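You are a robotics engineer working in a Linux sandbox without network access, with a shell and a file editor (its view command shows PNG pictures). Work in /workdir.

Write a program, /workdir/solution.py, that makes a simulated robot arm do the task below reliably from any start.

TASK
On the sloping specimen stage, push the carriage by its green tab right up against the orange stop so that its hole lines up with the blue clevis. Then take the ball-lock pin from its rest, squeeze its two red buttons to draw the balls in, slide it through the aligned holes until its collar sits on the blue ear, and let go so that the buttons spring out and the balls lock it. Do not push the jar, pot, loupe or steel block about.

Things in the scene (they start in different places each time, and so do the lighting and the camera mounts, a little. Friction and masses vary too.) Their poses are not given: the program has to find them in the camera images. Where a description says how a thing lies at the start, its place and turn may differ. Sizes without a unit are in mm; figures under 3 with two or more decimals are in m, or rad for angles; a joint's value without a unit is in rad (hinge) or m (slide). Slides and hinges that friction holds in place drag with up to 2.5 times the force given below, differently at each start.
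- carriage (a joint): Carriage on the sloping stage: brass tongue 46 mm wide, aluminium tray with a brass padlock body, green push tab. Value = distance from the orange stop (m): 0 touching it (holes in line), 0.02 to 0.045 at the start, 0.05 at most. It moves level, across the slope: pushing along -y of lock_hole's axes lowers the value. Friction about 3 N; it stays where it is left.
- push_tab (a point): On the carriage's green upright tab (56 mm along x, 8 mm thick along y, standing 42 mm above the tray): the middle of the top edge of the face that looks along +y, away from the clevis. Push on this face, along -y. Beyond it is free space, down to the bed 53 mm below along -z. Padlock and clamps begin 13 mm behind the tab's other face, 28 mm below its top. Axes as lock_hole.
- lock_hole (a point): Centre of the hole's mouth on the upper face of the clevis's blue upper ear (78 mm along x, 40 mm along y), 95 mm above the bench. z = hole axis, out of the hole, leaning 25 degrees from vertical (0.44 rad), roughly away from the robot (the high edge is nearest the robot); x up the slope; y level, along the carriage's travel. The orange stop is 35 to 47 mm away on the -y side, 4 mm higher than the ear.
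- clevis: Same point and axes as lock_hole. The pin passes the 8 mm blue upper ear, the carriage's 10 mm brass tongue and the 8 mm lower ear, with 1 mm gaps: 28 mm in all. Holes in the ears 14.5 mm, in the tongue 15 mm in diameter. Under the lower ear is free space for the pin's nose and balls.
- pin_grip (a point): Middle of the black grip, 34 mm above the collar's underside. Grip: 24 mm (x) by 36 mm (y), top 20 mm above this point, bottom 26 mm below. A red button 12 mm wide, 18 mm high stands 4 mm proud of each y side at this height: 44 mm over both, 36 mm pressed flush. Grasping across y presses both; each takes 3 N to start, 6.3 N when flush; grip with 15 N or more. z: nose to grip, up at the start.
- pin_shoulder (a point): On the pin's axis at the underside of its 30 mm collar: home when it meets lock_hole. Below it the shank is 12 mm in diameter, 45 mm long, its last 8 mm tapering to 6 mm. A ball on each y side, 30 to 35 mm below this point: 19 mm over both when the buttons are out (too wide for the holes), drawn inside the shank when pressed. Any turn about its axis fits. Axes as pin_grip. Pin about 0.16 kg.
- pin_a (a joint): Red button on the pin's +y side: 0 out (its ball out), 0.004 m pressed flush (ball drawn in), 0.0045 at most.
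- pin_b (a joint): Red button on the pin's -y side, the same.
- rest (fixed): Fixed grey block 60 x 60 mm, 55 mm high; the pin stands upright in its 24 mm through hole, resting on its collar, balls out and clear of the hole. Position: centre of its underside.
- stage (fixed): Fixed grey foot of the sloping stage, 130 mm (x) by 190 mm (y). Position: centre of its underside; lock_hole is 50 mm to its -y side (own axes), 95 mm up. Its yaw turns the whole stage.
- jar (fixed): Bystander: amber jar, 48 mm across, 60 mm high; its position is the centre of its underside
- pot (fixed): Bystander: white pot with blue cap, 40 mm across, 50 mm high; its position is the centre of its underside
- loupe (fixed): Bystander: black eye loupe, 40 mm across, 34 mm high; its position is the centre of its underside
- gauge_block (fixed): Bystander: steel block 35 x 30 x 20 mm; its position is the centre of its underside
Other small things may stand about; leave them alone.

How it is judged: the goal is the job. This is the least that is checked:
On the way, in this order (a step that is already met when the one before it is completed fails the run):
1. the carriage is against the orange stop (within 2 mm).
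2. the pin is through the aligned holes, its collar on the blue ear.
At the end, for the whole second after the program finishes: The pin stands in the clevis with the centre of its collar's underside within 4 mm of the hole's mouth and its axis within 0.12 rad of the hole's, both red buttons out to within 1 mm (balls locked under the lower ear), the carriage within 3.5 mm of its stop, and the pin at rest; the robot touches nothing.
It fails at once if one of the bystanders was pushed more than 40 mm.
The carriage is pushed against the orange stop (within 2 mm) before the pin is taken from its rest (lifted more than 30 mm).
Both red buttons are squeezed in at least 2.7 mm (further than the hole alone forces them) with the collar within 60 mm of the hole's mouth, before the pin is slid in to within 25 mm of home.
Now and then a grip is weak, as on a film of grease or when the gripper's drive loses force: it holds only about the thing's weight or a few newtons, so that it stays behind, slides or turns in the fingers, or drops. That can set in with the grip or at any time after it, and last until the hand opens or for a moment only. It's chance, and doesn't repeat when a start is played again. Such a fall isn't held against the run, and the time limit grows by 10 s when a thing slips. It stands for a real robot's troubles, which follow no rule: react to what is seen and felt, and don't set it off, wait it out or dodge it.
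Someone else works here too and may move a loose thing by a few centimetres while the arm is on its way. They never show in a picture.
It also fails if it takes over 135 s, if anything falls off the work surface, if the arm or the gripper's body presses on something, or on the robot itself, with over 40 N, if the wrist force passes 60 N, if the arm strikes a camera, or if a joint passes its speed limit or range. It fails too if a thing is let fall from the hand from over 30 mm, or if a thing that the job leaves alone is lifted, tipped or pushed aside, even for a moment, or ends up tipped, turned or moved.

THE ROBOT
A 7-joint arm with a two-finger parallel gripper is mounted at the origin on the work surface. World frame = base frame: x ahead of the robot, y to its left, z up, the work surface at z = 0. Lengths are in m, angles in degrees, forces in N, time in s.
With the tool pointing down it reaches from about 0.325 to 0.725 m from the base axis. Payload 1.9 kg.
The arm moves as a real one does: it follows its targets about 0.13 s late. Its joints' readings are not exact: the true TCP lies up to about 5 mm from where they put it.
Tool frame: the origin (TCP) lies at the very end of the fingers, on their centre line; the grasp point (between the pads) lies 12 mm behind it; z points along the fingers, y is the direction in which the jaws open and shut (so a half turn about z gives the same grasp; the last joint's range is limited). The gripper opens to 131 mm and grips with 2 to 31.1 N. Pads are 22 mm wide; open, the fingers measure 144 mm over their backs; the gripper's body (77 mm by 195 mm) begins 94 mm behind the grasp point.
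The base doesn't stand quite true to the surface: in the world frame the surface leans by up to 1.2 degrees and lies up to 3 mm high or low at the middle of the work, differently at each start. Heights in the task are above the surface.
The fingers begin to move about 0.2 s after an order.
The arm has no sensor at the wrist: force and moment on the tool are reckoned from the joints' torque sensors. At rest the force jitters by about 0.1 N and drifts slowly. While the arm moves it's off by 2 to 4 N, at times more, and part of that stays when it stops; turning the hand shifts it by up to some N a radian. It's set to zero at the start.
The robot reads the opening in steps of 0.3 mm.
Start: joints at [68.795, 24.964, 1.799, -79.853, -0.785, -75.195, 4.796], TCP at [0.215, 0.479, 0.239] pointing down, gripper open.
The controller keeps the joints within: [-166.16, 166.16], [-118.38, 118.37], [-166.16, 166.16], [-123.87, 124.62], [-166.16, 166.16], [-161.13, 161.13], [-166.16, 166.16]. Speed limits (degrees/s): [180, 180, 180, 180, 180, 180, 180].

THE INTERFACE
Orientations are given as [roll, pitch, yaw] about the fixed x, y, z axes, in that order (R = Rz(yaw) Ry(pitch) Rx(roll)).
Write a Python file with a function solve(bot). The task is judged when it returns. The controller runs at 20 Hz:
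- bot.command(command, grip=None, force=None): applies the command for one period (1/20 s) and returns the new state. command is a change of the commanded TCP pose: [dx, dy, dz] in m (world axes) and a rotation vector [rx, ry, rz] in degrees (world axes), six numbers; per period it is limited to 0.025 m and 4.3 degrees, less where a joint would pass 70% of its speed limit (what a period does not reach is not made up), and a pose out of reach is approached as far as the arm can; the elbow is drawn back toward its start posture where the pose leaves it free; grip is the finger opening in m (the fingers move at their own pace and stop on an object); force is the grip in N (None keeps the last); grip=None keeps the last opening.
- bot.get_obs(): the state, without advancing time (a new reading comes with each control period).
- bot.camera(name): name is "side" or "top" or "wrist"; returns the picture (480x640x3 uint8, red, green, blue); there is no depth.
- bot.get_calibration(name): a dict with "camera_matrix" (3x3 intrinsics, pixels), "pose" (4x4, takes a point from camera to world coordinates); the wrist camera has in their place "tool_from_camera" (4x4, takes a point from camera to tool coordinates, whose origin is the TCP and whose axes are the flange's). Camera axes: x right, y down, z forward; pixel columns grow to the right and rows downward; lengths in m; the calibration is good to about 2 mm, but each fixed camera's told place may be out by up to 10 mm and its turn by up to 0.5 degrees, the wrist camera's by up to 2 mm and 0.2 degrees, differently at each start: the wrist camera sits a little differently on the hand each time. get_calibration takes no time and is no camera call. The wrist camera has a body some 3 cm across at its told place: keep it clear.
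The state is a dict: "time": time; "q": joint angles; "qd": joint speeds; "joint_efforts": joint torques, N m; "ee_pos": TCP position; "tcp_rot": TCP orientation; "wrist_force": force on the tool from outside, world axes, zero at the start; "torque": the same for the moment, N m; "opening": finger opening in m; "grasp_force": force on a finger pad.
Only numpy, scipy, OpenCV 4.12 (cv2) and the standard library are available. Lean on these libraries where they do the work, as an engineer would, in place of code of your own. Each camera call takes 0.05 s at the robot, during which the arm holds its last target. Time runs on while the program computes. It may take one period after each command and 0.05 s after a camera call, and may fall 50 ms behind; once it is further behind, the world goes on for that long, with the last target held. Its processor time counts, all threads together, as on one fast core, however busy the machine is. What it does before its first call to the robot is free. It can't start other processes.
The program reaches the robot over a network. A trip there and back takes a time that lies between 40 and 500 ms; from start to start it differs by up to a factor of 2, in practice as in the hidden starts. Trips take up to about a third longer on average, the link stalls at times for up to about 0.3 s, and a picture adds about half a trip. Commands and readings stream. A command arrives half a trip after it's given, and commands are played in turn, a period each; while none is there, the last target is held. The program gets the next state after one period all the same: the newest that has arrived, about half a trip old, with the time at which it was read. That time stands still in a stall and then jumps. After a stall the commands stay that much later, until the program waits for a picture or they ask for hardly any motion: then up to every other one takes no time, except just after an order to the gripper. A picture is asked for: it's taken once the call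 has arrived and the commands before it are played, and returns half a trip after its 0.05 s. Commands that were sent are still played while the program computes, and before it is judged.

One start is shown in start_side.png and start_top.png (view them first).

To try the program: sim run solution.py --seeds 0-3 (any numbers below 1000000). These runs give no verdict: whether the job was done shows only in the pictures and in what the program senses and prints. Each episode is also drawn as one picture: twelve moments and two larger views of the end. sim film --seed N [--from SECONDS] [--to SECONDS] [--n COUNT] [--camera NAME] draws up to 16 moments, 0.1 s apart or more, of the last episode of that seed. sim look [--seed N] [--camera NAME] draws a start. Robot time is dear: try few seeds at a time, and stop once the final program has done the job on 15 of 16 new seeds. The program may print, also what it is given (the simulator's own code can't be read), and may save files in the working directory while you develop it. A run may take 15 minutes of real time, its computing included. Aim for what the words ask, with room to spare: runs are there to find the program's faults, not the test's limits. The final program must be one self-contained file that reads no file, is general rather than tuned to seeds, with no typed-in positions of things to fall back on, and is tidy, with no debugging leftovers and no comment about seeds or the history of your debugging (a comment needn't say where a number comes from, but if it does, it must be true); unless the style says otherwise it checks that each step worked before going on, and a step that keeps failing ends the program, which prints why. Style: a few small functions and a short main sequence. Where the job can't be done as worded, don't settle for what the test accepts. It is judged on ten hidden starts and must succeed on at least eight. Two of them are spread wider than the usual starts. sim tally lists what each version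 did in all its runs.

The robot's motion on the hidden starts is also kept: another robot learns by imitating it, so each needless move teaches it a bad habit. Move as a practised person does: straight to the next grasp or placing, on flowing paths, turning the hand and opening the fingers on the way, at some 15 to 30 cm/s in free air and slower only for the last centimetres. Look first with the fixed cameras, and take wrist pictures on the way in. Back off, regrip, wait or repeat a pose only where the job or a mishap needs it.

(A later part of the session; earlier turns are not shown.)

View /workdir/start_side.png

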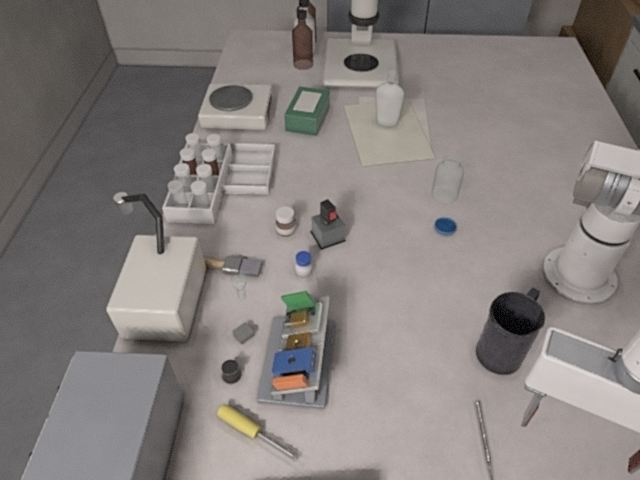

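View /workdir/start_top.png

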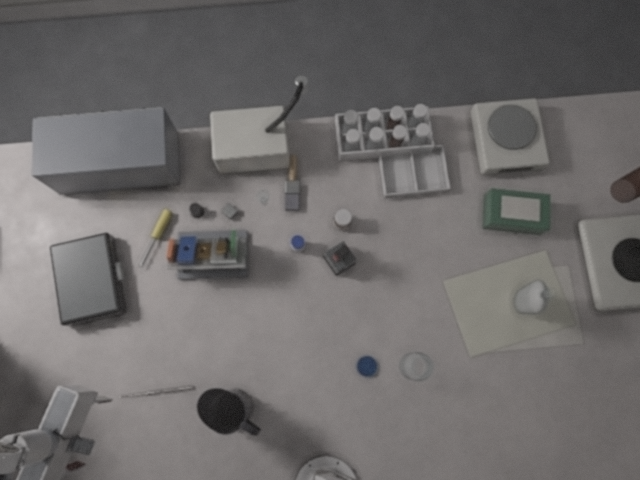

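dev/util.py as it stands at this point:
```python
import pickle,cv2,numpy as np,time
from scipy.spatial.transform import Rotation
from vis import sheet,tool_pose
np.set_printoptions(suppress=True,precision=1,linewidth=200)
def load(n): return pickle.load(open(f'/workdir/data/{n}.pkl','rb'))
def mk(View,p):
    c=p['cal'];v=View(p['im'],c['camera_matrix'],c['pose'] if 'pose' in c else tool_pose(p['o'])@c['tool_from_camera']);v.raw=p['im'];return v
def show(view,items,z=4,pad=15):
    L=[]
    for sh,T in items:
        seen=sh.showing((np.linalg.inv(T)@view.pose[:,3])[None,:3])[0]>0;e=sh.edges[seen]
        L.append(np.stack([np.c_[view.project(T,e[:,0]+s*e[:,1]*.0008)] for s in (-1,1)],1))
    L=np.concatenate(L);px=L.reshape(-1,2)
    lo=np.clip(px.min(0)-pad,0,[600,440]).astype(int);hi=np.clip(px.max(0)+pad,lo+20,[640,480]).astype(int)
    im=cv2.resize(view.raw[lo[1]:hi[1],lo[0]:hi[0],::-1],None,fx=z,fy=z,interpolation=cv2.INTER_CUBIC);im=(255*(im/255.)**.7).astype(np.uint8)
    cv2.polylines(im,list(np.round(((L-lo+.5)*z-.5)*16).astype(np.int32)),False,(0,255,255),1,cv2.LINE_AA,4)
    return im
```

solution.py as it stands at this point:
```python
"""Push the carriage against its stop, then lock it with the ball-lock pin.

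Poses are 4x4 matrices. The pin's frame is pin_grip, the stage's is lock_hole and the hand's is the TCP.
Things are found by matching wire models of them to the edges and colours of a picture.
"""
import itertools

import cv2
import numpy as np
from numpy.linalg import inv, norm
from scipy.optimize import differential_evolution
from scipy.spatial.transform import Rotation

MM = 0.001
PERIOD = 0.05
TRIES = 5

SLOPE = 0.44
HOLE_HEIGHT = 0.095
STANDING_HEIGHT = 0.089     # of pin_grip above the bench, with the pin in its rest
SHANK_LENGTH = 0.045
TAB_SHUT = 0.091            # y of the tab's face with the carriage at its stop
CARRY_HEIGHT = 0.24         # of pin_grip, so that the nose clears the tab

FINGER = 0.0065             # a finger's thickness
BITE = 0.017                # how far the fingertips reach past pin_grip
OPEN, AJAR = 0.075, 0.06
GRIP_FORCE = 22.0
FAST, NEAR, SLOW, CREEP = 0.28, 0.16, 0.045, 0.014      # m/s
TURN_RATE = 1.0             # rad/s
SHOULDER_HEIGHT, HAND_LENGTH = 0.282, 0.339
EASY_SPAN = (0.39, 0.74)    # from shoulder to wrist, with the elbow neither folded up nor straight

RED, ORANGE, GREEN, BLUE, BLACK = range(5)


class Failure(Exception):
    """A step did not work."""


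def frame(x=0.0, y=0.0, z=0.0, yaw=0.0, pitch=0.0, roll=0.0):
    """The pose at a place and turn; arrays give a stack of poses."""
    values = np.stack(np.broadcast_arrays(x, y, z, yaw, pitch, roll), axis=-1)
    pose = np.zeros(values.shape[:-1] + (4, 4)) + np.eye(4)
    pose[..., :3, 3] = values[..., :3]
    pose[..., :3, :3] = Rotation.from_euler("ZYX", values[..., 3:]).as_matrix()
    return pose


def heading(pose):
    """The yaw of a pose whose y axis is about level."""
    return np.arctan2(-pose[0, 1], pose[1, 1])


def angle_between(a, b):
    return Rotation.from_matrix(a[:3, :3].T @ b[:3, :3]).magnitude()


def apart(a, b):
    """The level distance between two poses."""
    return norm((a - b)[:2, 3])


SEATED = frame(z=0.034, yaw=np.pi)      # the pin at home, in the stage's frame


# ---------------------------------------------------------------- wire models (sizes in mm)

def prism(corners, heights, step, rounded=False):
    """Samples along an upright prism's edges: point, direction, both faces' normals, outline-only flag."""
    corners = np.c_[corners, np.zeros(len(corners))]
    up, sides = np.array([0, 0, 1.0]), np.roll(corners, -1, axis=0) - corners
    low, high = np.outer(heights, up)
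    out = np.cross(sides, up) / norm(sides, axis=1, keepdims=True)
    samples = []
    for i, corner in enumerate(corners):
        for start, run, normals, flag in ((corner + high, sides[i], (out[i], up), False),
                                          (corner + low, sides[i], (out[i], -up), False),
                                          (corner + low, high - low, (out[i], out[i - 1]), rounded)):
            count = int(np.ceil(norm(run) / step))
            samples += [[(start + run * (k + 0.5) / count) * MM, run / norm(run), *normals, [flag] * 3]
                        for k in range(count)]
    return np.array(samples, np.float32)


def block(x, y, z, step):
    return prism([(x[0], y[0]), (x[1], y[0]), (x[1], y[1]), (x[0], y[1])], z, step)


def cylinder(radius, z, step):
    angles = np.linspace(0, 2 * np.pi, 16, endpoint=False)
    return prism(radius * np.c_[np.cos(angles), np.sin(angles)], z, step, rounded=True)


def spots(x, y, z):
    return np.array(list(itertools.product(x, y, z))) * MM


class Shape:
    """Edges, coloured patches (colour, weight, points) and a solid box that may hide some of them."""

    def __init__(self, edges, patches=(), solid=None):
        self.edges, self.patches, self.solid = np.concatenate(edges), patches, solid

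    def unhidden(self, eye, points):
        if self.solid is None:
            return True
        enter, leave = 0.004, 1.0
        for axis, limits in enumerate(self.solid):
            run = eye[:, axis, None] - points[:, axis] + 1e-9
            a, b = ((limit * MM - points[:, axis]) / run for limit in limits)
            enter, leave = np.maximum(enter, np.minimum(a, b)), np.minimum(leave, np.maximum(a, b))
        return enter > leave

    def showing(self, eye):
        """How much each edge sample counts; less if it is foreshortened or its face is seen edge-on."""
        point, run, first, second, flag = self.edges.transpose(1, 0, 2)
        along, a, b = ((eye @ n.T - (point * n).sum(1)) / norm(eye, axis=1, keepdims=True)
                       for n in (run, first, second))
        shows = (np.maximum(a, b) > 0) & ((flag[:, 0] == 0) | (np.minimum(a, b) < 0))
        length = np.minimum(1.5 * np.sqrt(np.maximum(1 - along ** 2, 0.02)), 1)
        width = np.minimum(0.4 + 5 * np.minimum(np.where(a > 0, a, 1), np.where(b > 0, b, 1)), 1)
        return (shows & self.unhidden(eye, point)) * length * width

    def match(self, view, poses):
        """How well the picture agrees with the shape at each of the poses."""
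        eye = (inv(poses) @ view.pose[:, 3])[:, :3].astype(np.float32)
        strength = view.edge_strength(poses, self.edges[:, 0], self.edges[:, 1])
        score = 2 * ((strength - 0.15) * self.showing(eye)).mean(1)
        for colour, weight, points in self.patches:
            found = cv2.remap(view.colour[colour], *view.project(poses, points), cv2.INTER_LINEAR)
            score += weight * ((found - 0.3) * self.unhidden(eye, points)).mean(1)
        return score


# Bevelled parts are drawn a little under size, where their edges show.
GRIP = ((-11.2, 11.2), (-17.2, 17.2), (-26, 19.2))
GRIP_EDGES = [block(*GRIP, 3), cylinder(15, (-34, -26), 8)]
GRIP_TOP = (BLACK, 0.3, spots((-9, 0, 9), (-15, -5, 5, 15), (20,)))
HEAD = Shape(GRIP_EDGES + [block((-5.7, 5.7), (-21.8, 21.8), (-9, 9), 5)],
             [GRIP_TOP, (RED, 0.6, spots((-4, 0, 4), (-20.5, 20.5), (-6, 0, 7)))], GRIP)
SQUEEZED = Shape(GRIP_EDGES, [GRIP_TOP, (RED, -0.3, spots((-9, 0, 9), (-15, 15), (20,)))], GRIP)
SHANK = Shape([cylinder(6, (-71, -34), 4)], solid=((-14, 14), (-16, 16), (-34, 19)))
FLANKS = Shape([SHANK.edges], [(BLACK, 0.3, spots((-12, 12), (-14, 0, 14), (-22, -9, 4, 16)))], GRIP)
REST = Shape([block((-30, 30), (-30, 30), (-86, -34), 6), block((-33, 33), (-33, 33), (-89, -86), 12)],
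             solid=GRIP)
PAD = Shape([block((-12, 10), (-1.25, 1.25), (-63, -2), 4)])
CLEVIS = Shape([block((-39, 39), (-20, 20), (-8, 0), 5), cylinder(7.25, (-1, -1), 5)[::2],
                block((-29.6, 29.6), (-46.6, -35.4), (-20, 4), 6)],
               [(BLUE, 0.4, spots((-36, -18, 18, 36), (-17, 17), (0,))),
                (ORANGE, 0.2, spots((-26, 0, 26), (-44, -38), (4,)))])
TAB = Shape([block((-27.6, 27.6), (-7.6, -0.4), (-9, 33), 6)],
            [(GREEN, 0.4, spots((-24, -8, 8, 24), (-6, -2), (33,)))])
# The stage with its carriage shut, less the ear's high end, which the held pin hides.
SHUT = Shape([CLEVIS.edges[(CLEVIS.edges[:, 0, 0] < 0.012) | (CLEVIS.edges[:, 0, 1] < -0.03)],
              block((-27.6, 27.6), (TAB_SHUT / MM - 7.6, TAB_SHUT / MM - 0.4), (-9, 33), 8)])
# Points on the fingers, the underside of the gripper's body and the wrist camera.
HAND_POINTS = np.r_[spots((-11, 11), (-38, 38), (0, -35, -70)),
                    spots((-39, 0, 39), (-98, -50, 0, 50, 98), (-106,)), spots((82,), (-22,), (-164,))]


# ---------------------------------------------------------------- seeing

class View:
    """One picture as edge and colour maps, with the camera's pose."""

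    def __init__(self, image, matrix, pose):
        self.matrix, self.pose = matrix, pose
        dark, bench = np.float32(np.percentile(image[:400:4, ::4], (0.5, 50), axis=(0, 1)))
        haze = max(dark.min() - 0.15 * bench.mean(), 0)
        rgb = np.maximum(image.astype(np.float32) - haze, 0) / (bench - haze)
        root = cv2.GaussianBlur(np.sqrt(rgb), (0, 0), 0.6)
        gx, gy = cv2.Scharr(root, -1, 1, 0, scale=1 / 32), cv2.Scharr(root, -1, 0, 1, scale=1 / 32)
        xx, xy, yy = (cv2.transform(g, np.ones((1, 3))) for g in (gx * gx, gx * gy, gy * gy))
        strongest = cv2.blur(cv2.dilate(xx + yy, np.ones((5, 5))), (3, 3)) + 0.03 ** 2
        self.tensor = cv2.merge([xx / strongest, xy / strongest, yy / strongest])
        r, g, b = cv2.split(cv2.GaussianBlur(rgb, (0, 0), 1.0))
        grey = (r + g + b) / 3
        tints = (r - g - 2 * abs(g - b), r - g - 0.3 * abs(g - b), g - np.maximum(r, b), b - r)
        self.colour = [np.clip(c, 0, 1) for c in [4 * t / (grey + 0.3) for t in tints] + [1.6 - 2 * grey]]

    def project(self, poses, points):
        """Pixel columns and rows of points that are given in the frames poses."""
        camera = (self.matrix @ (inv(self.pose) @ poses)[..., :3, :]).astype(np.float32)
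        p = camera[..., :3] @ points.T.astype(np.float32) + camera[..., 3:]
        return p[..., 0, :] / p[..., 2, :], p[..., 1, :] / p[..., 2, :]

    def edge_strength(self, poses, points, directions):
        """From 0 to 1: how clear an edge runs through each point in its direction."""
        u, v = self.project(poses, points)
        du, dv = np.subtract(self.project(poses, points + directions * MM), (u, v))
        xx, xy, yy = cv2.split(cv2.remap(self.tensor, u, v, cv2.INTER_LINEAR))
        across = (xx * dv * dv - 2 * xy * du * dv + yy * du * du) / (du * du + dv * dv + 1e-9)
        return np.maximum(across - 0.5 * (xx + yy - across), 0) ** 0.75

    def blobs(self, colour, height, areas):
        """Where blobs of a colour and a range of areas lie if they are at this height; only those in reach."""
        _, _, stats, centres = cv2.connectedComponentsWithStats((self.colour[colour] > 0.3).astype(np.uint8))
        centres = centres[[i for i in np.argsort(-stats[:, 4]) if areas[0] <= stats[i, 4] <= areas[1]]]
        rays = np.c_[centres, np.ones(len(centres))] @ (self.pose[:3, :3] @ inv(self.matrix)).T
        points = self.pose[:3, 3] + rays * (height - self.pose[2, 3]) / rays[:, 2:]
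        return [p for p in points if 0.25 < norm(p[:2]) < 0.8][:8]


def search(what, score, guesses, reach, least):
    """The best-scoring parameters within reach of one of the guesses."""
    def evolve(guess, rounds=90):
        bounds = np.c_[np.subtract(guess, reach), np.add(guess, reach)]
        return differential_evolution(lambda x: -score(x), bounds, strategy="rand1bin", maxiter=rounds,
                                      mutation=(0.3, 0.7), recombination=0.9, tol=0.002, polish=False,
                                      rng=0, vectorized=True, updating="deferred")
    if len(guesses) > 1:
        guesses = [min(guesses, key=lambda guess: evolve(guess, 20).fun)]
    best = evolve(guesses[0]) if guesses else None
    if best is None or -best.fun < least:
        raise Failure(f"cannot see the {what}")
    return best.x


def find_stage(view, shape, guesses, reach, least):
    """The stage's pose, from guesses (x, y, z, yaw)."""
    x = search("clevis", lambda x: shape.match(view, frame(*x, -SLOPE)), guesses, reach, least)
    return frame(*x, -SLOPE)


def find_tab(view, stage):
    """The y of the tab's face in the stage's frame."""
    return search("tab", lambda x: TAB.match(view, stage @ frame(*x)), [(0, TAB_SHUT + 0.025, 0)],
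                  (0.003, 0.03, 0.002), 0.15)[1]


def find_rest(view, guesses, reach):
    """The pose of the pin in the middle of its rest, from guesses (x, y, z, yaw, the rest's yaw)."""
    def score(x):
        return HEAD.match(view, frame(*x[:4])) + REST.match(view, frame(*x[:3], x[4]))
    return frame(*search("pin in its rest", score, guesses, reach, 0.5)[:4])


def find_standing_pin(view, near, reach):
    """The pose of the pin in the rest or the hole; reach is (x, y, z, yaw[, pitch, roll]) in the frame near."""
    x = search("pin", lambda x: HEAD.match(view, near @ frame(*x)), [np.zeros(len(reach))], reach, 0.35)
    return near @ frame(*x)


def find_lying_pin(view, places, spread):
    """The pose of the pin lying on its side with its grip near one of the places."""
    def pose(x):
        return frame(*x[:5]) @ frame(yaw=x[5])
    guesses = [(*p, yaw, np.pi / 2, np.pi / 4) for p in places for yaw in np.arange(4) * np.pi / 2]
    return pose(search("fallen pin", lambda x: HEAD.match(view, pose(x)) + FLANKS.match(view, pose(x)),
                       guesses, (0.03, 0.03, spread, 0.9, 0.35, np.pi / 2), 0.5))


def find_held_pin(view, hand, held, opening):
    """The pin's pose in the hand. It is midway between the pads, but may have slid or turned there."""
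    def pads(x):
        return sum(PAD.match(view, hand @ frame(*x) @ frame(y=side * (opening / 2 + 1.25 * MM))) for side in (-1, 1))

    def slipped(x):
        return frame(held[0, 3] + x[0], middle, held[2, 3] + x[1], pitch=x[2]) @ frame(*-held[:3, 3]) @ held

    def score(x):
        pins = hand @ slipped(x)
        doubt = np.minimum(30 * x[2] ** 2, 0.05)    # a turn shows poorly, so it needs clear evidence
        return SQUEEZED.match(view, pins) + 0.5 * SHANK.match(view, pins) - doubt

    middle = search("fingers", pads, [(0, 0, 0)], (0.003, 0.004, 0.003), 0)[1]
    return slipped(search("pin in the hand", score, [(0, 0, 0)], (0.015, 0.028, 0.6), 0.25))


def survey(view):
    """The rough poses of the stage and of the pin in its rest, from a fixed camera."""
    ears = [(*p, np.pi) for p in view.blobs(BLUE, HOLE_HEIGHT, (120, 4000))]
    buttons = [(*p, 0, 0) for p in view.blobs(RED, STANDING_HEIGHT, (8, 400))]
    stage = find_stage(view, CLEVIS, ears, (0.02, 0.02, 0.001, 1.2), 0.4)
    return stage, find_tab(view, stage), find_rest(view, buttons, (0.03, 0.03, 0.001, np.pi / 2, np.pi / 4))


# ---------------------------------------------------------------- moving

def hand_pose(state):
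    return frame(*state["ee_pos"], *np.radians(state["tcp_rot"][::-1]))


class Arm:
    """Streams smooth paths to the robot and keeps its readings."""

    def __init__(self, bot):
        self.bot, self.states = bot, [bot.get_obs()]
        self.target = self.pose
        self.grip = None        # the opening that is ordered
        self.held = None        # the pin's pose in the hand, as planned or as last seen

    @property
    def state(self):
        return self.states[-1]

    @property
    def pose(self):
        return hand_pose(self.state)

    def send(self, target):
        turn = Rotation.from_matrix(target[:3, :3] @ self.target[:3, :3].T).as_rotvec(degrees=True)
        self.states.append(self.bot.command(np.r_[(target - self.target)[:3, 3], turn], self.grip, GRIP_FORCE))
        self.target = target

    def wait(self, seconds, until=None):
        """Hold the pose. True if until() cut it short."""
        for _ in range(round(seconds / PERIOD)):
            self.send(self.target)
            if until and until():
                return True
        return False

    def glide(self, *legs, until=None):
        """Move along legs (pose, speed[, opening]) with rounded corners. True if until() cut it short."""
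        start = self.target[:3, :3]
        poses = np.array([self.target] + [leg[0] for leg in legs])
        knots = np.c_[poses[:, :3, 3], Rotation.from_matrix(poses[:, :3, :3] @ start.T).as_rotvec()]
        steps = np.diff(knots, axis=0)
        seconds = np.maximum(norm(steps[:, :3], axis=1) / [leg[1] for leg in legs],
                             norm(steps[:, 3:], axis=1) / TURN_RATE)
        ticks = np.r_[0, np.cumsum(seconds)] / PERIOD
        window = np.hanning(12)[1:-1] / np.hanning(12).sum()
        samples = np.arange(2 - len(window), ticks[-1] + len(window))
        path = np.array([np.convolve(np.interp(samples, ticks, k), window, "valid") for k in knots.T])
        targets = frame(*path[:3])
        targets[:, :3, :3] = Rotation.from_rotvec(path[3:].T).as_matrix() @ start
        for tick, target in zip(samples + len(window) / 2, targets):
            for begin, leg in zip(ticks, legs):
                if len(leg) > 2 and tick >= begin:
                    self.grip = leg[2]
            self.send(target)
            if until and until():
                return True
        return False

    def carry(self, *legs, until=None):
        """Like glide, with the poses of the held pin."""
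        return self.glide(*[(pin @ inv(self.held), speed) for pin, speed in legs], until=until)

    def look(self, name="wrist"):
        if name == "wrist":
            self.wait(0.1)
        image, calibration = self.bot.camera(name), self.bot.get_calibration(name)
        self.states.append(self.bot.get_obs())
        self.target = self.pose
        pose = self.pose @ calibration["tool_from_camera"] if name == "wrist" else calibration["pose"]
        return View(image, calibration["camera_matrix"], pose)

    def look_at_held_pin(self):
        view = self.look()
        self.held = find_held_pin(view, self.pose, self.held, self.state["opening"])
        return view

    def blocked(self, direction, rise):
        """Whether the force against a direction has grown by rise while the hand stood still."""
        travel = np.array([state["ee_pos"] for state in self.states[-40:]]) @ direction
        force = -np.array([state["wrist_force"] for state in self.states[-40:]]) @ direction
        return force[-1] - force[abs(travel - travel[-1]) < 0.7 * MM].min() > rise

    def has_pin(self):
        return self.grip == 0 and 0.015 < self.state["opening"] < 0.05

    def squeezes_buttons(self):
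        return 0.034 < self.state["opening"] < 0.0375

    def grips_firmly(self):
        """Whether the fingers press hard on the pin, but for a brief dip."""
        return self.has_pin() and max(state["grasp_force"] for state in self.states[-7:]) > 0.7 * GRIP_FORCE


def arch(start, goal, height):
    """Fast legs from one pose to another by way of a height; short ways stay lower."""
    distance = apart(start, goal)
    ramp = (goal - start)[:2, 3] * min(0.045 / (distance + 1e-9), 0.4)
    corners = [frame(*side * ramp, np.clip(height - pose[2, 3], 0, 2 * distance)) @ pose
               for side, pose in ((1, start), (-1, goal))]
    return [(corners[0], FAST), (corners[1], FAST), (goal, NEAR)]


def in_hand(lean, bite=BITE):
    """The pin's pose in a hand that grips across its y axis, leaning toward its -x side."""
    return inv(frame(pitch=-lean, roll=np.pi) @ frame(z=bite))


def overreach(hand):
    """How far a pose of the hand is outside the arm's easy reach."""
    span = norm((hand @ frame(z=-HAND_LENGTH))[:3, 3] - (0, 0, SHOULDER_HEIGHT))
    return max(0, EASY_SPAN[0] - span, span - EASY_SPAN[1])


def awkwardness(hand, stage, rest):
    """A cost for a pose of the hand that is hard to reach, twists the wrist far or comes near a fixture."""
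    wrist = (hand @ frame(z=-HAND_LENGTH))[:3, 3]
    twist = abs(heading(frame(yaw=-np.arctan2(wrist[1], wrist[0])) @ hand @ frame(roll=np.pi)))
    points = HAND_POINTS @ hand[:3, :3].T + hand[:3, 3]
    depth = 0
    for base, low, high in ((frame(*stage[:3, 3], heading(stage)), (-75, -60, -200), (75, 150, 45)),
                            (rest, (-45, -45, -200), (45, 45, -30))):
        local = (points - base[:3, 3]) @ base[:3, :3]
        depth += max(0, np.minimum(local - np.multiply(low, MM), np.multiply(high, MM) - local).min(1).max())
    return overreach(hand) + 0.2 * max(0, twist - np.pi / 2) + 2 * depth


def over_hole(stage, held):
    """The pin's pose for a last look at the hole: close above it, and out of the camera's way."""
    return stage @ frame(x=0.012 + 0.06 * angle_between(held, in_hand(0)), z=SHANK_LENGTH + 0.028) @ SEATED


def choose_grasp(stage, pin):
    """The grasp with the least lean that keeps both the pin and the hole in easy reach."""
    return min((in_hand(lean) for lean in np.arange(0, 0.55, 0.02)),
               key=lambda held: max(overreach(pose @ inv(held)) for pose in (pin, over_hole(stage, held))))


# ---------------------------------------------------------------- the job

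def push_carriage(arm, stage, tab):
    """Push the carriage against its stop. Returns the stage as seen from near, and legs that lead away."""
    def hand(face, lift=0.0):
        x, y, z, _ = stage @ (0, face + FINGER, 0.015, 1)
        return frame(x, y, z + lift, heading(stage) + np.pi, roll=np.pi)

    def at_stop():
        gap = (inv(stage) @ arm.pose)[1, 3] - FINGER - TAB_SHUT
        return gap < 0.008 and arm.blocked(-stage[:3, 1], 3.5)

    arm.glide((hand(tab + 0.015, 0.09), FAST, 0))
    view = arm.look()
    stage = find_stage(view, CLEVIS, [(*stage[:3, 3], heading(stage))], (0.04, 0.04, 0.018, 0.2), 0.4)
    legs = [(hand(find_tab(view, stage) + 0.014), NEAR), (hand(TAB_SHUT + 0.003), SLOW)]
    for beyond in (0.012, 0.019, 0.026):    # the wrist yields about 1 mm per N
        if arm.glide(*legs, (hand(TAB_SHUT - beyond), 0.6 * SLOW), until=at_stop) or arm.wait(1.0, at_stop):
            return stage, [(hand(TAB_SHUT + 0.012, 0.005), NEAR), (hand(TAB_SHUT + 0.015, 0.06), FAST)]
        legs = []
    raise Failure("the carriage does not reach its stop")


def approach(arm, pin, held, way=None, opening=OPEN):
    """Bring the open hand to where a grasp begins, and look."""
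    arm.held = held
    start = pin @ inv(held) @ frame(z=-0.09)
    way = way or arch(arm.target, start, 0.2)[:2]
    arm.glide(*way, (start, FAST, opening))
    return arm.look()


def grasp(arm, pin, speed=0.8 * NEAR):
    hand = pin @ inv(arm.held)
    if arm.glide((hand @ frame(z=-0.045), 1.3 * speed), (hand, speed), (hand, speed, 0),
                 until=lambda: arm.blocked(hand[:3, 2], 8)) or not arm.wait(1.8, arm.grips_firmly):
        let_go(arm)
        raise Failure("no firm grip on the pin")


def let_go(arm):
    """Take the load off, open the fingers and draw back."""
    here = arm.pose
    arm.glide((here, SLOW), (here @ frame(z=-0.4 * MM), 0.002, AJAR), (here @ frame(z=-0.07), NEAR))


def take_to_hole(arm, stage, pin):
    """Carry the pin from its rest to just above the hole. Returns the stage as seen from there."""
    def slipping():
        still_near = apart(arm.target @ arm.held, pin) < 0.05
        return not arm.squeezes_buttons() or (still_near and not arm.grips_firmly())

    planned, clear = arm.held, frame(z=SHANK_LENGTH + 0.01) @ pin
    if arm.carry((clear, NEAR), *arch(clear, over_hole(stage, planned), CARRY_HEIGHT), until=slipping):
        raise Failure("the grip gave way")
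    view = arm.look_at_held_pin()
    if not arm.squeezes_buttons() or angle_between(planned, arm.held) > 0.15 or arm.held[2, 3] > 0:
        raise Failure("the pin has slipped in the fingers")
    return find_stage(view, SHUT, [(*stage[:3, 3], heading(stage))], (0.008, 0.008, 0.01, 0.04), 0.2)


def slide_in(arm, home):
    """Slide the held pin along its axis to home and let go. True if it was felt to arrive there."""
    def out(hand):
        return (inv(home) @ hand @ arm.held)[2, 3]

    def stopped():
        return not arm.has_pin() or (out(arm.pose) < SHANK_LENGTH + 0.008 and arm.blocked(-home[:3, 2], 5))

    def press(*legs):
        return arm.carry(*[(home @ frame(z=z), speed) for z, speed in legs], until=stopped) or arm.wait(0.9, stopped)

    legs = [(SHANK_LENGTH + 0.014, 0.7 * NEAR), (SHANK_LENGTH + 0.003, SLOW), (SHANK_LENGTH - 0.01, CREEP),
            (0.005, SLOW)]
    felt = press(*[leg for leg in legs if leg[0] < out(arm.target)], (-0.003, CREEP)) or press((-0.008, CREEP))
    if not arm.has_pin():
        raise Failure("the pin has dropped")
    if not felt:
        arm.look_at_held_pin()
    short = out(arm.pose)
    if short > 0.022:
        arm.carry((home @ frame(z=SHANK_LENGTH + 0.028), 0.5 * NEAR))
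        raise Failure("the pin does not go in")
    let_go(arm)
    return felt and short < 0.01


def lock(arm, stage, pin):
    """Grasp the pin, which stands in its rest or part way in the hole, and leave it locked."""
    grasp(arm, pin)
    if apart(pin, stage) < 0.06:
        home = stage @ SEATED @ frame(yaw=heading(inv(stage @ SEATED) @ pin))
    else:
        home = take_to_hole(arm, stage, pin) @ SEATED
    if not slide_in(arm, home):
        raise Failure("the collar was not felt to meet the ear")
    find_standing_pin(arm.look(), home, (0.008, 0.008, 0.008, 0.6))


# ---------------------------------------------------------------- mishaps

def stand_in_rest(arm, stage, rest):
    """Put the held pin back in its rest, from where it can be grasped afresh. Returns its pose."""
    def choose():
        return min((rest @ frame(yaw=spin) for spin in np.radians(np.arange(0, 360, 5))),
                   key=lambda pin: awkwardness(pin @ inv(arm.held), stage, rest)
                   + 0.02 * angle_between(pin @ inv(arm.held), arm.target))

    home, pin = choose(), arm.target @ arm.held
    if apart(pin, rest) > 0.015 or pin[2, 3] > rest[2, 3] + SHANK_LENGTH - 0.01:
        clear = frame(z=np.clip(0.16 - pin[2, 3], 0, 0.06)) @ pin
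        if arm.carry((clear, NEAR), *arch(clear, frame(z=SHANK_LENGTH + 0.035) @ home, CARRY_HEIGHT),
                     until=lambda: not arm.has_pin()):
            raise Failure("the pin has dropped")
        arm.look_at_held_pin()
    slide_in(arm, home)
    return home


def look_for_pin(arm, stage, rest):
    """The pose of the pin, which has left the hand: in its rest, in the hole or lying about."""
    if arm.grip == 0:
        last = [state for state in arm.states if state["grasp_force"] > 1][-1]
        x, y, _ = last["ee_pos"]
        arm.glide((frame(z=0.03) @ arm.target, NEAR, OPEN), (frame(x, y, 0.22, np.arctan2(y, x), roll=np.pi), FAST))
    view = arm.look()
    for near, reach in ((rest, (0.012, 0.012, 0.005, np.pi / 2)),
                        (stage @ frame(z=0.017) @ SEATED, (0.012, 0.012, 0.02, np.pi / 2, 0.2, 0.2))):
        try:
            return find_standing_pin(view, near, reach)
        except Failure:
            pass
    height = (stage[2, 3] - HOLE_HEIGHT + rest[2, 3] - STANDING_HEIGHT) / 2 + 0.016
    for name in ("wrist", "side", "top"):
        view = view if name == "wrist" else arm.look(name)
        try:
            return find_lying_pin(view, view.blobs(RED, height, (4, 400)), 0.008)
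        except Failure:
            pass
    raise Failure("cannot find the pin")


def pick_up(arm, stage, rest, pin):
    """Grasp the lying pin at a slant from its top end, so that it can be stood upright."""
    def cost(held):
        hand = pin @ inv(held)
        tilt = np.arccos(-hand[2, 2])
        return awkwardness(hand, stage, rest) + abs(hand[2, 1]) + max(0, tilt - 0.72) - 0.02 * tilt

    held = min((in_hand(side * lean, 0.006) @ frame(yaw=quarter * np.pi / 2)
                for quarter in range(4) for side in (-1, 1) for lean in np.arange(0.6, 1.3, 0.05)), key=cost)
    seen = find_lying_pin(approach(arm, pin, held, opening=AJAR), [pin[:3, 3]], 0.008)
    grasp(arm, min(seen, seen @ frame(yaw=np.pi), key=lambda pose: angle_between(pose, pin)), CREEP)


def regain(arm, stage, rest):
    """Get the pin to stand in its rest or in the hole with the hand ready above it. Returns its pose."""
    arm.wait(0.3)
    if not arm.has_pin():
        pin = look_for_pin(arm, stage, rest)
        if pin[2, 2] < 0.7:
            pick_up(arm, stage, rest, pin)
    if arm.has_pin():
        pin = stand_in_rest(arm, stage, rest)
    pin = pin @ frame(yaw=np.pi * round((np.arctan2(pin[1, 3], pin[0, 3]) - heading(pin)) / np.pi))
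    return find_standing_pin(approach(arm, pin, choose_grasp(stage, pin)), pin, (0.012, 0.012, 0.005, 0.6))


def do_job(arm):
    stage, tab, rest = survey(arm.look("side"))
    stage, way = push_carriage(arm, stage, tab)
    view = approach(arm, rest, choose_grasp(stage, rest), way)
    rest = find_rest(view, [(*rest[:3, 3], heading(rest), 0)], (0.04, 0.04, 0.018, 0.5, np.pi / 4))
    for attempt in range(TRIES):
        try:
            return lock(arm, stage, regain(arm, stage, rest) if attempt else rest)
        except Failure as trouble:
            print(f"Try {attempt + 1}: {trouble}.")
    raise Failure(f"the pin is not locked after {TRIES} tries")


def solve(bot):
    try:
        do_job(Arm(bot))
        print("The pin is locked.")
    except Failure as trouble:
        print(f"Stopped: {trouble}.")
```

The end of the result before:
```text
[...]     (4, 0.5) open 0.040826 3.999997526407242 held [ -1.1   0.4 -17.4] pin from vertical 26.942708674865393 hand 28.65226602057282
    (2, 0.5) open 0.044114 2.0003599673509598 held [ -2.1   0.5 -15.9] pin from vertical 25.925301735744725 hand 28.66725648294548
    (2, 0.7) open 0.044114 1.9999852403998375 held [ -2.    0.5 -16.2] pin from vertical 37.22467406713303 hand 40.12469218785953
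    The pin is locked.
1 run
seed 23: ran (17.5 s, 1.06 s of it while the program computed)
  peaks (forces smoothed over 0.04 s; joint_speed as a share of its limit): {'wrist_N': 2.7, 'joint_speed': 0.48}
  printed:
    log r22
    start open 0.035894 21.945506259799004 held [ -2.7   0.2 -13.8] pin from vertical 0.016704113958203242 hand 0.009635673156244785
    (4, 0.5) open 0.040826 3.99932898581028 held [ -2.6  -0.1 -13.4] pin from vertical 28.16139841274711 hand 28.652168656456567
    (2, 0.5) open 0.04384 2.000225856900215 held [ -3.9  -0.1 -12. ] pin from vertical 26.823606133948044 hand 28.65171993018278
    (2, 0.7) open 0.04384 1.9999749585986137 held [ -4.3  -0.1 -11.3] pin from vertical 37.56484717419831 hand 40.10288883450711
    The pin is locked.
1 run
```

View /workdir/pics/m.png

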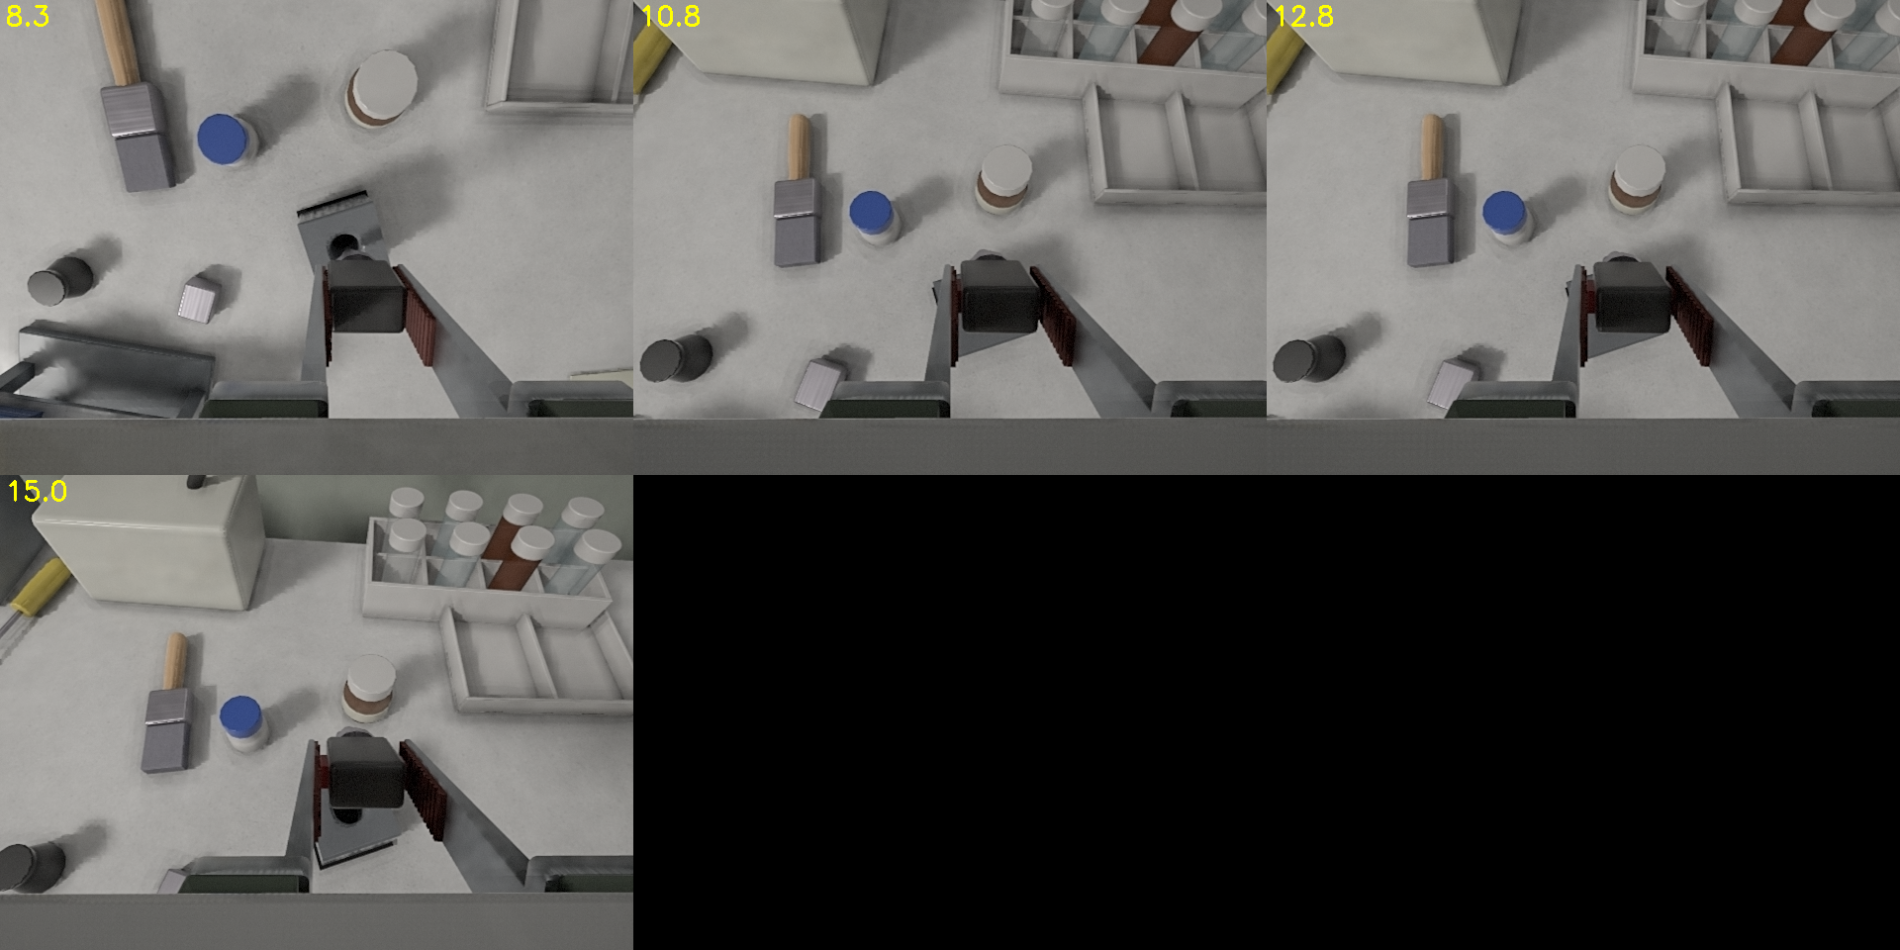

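```bash
cd /workdir; python3 - <<'E'
s=open('solution.py').read()
def rep(a,b):
    global s
    assert s.count(a)==1,a
    s=s.replace(a,b)
rep("import itertools\n","import itertools\nfrom contextlib import suppress\n")
rep("GRIP_FORCE = 22.0\n","FIRM, LIGHT = 22.0, 5.5     # N; the light grip carries the pin but lets it be turned\n")
rep("OPEN, AJAR = 0.075, 0.06","OPEN, AJAR = 0.075, 0.057")
rep('''SEATED = frame(z=0.034, yaw=np.pi)      # the pin at home, in the stage's frame
''','''def slipped(held, x=0.0, y=0.0, z=0.0, turn=0.0):
    """The pin's pose in the hand after a shift along the hand's axes and a turn between the pads."""
    grip = held[:3, 3]
    return frame(grip[0] + x, grip[1] + y, grip[2] + z, pitch=turn) @ frame(*-grip) @ held


SEATED = frame(z=0.034, yaw=np.pi)      # the pin at home, in the stage's frame
NOSE = (0, 0, -0.079, 1)                # in the pin's frame
''')
a=s.index("def find_lying_pin(");b=s.index("def survey(")
s=s[:a]+'''def find_lying_pin(view, places):
    """The pose of the pin lying on its side with its grip near one of the places, or on something above it."""
    def pose(x):
        return frame(*x[:5]) @ frame(yaw=x[5])

    def score(x):
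        return HEAD.match(view, pose(x)) + FLANKS.match(view, pose(x))

    def raised(x):
        return np.r_[x[:3] + np.multiply.outer(ray / ray[2], x[6]), x[3:6]]

    guesses = [(*p, yaw, np.pi / 2, np.pi / 4) for p in places for yaw in np.arange(4) * np.pi / 2]
    x = search("fallen pin", score, guesses, (0.03, 0.03, 0.003, 0.9, 0.3, np.pi / 2), 0.3)
    ray = x[:3] - view.pose[:3, 3]
    return pose(raised(search("fallen pin", lambda x: score(raised(x)), [(*x, 0.05)],
                              (0.008, 0.008, 0, 0.15, 0.3, 0.5, 0.06), 0.6)))


def find_held_pin(view, hand, held, opening):
    """The pin's pose in the hand. It is midway between the pads, but may have slid or turned there."""
    def pads(x):
        return sum(PAD.match(view, hand @ frame(*x) @ frame(y=side * (opening / 2 + 1.25 * MM))) for side in (-1, 1))

    def score(x):
        pins = hand @ slipped(held, x[0], y, *x[1:])
        doubt = np.minimum(30 * x[2] ** 2, 0.05)    # a turn shows poorly, so it needs clear evidence
        return SQUEEZED.match(view, pins) + 0.5 * SHANK.match(view, pins) - doubt

    y = search("fingers", pads, [(0, 0, 0)], (0.003, 0.004, 0.003), 0)[1] - held[1, 3]
    x = search("pin in the hand", score, [(0, 0, 0)], (0.015, 0.028, 0.6), 0.25)
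    return slipped(held, x[0], y, *x[1:])


'''+s[b:]
rep("        self.grip = None        # the opening that is ordered\n","        self.grip, self.force = None, FIRM      # the opening and grip force that are ordered\n")
rep("        self.held = None        # the pin's","        self.held = None                        # the pin's")
rep("self.grip, GRIP_FORCE))","self.grip, self.force))")
rep("0.7 * GRIP_FORCE","0.7 * FIRM")
rep('0.015 < self.state["opening"] < 0.05','0.008 < self.state["opening"] < 0.05')
rep('''    twist = abs(heading(frame(yaw=-np.arctan2(wrist[1], wrist[0])) @ hand @ frame(roll=np.pi)))
''','''    from_base = frame(yaw=-np.arctan2(wrist[1], wrist[0])) @ hand @ frame(roll=np.pi)
    twist, straightening = abs(heading(from_base)), -from_base[0, 2]
''')
rep("0.2 * max(0, twist - np.pi / 2) + 2 * depth","0.2 * max(0, twist - np.pi / 2) + 0.3 * max(0, straightening - 0.3) + 2 * depth")
rep("that is hard to reach, twists the wrist far or comes near a fixture","that is hard to reach, twists or straightens the wrist, or meets a fixture")
a=s.index("def grasp(");b=s.index("def take_to_hole(")
s=s[:a]+'''def grasp(arm, pin, speed=0.8 * NEAR):
    def bumped():
        return norm(arm.state["wrist_force"] - free) > 10

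    hand, free, arm.force = pin @ inv(arm.held), arm.state["wrist_force"], FIRM
    if arm.glide((hand @ frame(z=-0.045), 1.2 * speed), (hand, speed), (hand, speed, 0), until=bumped):
        let_go(arm, arm.state["opening"])
        raise Failure("something is in the way of the fingers")
    if not arm.wait(1.8, arm.grips_firmly):
        let_go(arm)
        raise Failure("no firm grip on the pin")


def let_go(arm, opening=AJAR):
    """Take the load off, open the fingers and draw back."""
    here = arm.pose
    arm.glide((here, SLOW), (here @ frame(z=-0.4 * MM), 0.002, opening), (here @ frame(z=-0.07), NEAR))


'''+s[b:]
a=s.index("def stand_in_rest(");b=s.index("def do_job(")
s=s[:a]+'''def lift_to(arm, goal):
    """Raise the held pin clear of its surroundings and carry it to a pose."""
    pin = arm.target @ arm.held
    clear = frame(z=np.clip(0.16 - pin[2, 3], 0, 0.08)) @ pin
    if arm.carry((clear, NEAR), *arch(clear, goal, CARRY_HEIGHT), until=lambda: not arm.has_pin()):
        raise Failure("the pin has dropped")


def lever_upright(arm, home, fold):
    """Hook the slanting pin's nose in the rest's hole and push it upright, turning it in the fingers by fold."""
    def hand(turn, ahead, depth):
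        nose = facing @ slipped(arm.held, turn=turn) @ NOSE
        return frame(*(home @ (0, 0, -0.034 - depth, 1) - nose)[:3] + ahead * way / norm(way)) @ facing

    facing = home @ inv(slipped(arm.held, turn=fold))
    way = -(facing @ arm.held)[:3, 2] * (1, 1, 0)
    arm.glide((hand(0, 0.006, -0.012), 0.5 * NEAR), (hand(0, 0.006, 0.008), 0.5 * SLOW))
    arm.force = LIGHT
    arm.glide(*[(hand(share * fold, 0.012, 0.008 + 0.007 * share), 0.6 * SLOW) for share in np.linspace(0, 1, 6)])
    arm.held = slipped(arm.held, turn=fold)


def stand_in_rest(arm, stage, rest):
    """Put the held pin back in its rest, from where it can be grasped afresh. Returns its pose."""
    def fold():
        lean = np.arctan2(arm.held[0, 2], -arm.held[2, 2])
        return lean - np.clip(lean, -0.75, 0.75)

    def hand(pin):
        return pin @ inv(slipped(arm.held, turn=fold()))

    home = min((rest @ frame(yaw=spin) for spin in np.radians(np.arange(0, 360, 5))),
               key=lambda pin: awkwardness(hand(pin), stage, rest) + 0.02 * angle_between(hand(pin), arm.target))
    pin = arm.target @ arm.held
    if apart(pin, rest) > 0.015 or pin[2, 3] > rest[2, 3] + SHANK_LENGTH - 0.01 or fold():
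        lift_to(arm, frame(z=SHANK_LENGTH + 0.035) @ hand(home) @ arm.held)
        arm.look_at_held_pin()
    if fold():
        lever_upright(arm, home, fold())
    slide_in(arm, home)
    return home


def look_for_pin(arm, stage, rest):
    """The pose of the pin, which has left the hand: in its rest, in the hole or lying about."""
    if arm.grip == 0:
        x, y, _ = [state for state in arm.states if state["grasp_force"] > 1][-1]["ee_pos"]
        arm.glide((frame(z=0.03) @ arm.target, NEAR, OPEN), (frame(x, y, 0.22, np.arctan2(y, x), roll=np.pi), FAST))
    height = (stage[2, 3] - HOLE_HEIGHT + rest[2, 3] - STANDING_HEIGHT) / 2 + 0.015
    for name in ("wrist", "side", "top"):
        view, poses = arm.look(name), []
        with suppress(Failure):
            return find_standing_pin(view, rest, (0.012, 0.012, 0.005, np.pi / 2), 0.45)
        with suppress(Failure):
            poses.append(find_standing_pin(view, stage @ frame(z=0.017) @ SEATED, (0.012, 0.012, 0.02, 1, 0.2, 0.2)))
        with suppress(Failure):
            poses.append(find_lying_pin(view, view.blobs(RED, height, (4, 400))))
        if poses:
            return max(poses, key=lambda pose: HEAD.match(view, pose[None])[0])
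    raise Failure("cannot find the pin")


def grasp_lying(arm, pin, along, opening):
    """Feel down onto the lying pin from above, and grasp it at a distance along its axis from pin_grip."""
    def plan(pin, yaw):
        x, y, z, _ = pin @ (0, 0, along, 1)
        yaw += (np.arctan2(pin[1, 2], pin[0, 2]) - yaw + np.pi / 2) % np.pi - np.pi / 2
        hand = frame(x, y, z - 0.009, yaw, roll=np.pi)
        if overreach(hand) > 0.025:
            raise Failure("the pin lies out of reach")
        return hand

    hand = plan(pin, np.arctan2(pin[1, 3], pin[0, 3]))
    view = approach(arm, pin, inv(hand) @ pin, opening=opening)
    pin = find_lying_pin(view, [pin[:3, 3]])
    arm.held = inv(plan(pin, heading(arm.pose @ frame(roll=np.pi)))) @ pin
    grasp(arm, pin, CREEP)
    arm.held = arm.held @ frame(yaw=(np.pi / 4 - np.arctan2(arm.held[1, 0], -arm.held[1, 1]) * -1) % (np.pi / 2) - np.pi / 4)


def pick_up(arm, rest, pin):
    """Grasp the lying pin by its grip. If that is hemmed in, first lay it on top of its rest by the shank."""
    try:
        grasp_lying(arm, pin, 0, AJAR)
    except Failure:
        grasp_lying(arm, pin, -0.051, 0.028)
        x, y, z = rest[:3, 3]
        turned = frame(x, y, z - 0.018, np.arctan2(y, x), roll=np.pi) @ frame(*-arm.held[:3, 3]) @ arm.held
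        pin = turned @ frame(z=0.008)
        lift_to(arm, frame(z=0.03) @ pin)
        arm.carry((pin, CREEP))
        let_go(arm)
        grasp_lying(arm, pin, 0, AJAR)


def regain(arm, stage, rest):
    """Get the pin to stand in its rest or in the hole, with the hand ready above it. Returns its pose."""
    arm.wait(0.4)
    if not arm.has_pin():
        pin = look_for_pin(arm, stage, rest)
        if pin[2, 2] < 0.7:
            pick_up(arm, rest, pin)
    if arm.has_pin():
        pin = stand_in_rest(arm, stage, rest)
    pin = pin @ frame(yaw=np.pi * round((np.arctan2(pin[1, 3], pin[0, 3]) - heading(pin)) / np.pi))
    return find_standing_pin(approach(arm, pin, choose_grasp(stage, pin)), pin, (0.012, 0.012, 0.005, 0.6))


'''+s[b:]
rep("def find_standing_pin(view, near, reach):","def find_standing_pin(view, near, reach, least=0.35):")
rep("reach, 0.35)\n    return near","reach, least)\n    return near")
rep('''    arm.held = arm.held @ frame(yaw=(np.pi / 4 - np.arctan2(arm.held[1, 0], -arm.held[1, 1]) * -1) % (np.pi / 2) - np.pi / 4)
''','''    roll = np.arctan2(arm.held[1, 1], arm.held[1, 0])
    arm.held = arm.held @ frame(yaw=(roll + np.pi / 4) % (np.pi / 2) - np.pi / 4)     # the pads square it up
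''')
open('solution.py','w').write(s)
E
cat > dev/t10.py <<'E'
import sys;sys.path.insert(0,'/workdir')
from util import *
import solution as S
from solution import *
sc=[];de=S.differential_evolution
def spy(*a,**k):
    r=de(*a,**k)
    if k['maxiter']>20: sc.append(round(-float(r.fun),2))
    return r
S.differential_evolution=spy
ims=[]
for a in sys.argv[1:]:
    n,i=a.split(':');p=load(n)['pics'][int(i)];v=mk(View,p);sc.clear();t=time.time();B=v.blobs(RED,.015,(4,400))
    try: pin=find_lying_pin(v,B)
    except Failure: print(a,'none',len(B),sc);continue
    print(a,len(B),pin[:3,3]*1e3,'axis z',round(pin[2,2],2),'y z',round(pin[2,1],2),sc,HEAD.match(v,pin[None]),round(time.time()-t,1));ims.append(show(v,[(HEAD,pin),(SHANK,pin)],4))
sheet(ims,4)
h=in_hand(1.5)@frame(yaw=.2);roll=np.arctan2(h[1,1],h[1,0]);print(h@frame(yaw=(roll+np.pi/4)%(np.pi/2)-np.pi/4))
E
cd dev; python3 t10.py r20:3 r20:4 r20:6 r20:7 r20:9 r20:11 r19:3 r19:4 r19:1 r19:2
```

View /workdir/pics/m.png

```text
r20:3 2 [706.2  46.7  14.8] axis z 0.55 y z -0.02 [0.94, 1.0] [0.8] 1.2
r20:4 none 0 []
r20:6 3 [698.1  44.9   3.1] axis z -0.11 y z 0.18 [0.64, 0.65] [0.5] 1.4
r20:7 2 [702.   49.5   8.7] axis z -0.06 y z 0.04 [0.92, 0.96] [0.9] 1.3
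r20:9 2 [737.1 184.2   5.5] axis z 0.09 y z -0.13 [0.94, 0.97] [0.8] 1.2
r20:11 2 [726.1 181.3   2.1] axis z -0.11 y z -0.21 [0.92, 0.96] [0.8] 1.2
r19:3 5 [653.9  95.4   3.6] axis z 0.16 y z -0.06 [0.94, 0.96] [0.8] 2.1
r19:4 4 [649.4  97.7  17.3] axis z 0.02 y z 0.02 [1.0, 1.0] [0.9] 2.0
r19:1 none 0 []
r19:2 8 [572.7 -74.6   4.9] axis z 0.56 y z 0.19 [0.51, 0.63] [0.6] 3.5
[[ 0.1  0.   1.  -0. ]
 [ 0.  -1.   0.   0. ]
 [ 1.   0.  -0.1 -0. ]
 [ 0.   0.   0.   1. ]]
```

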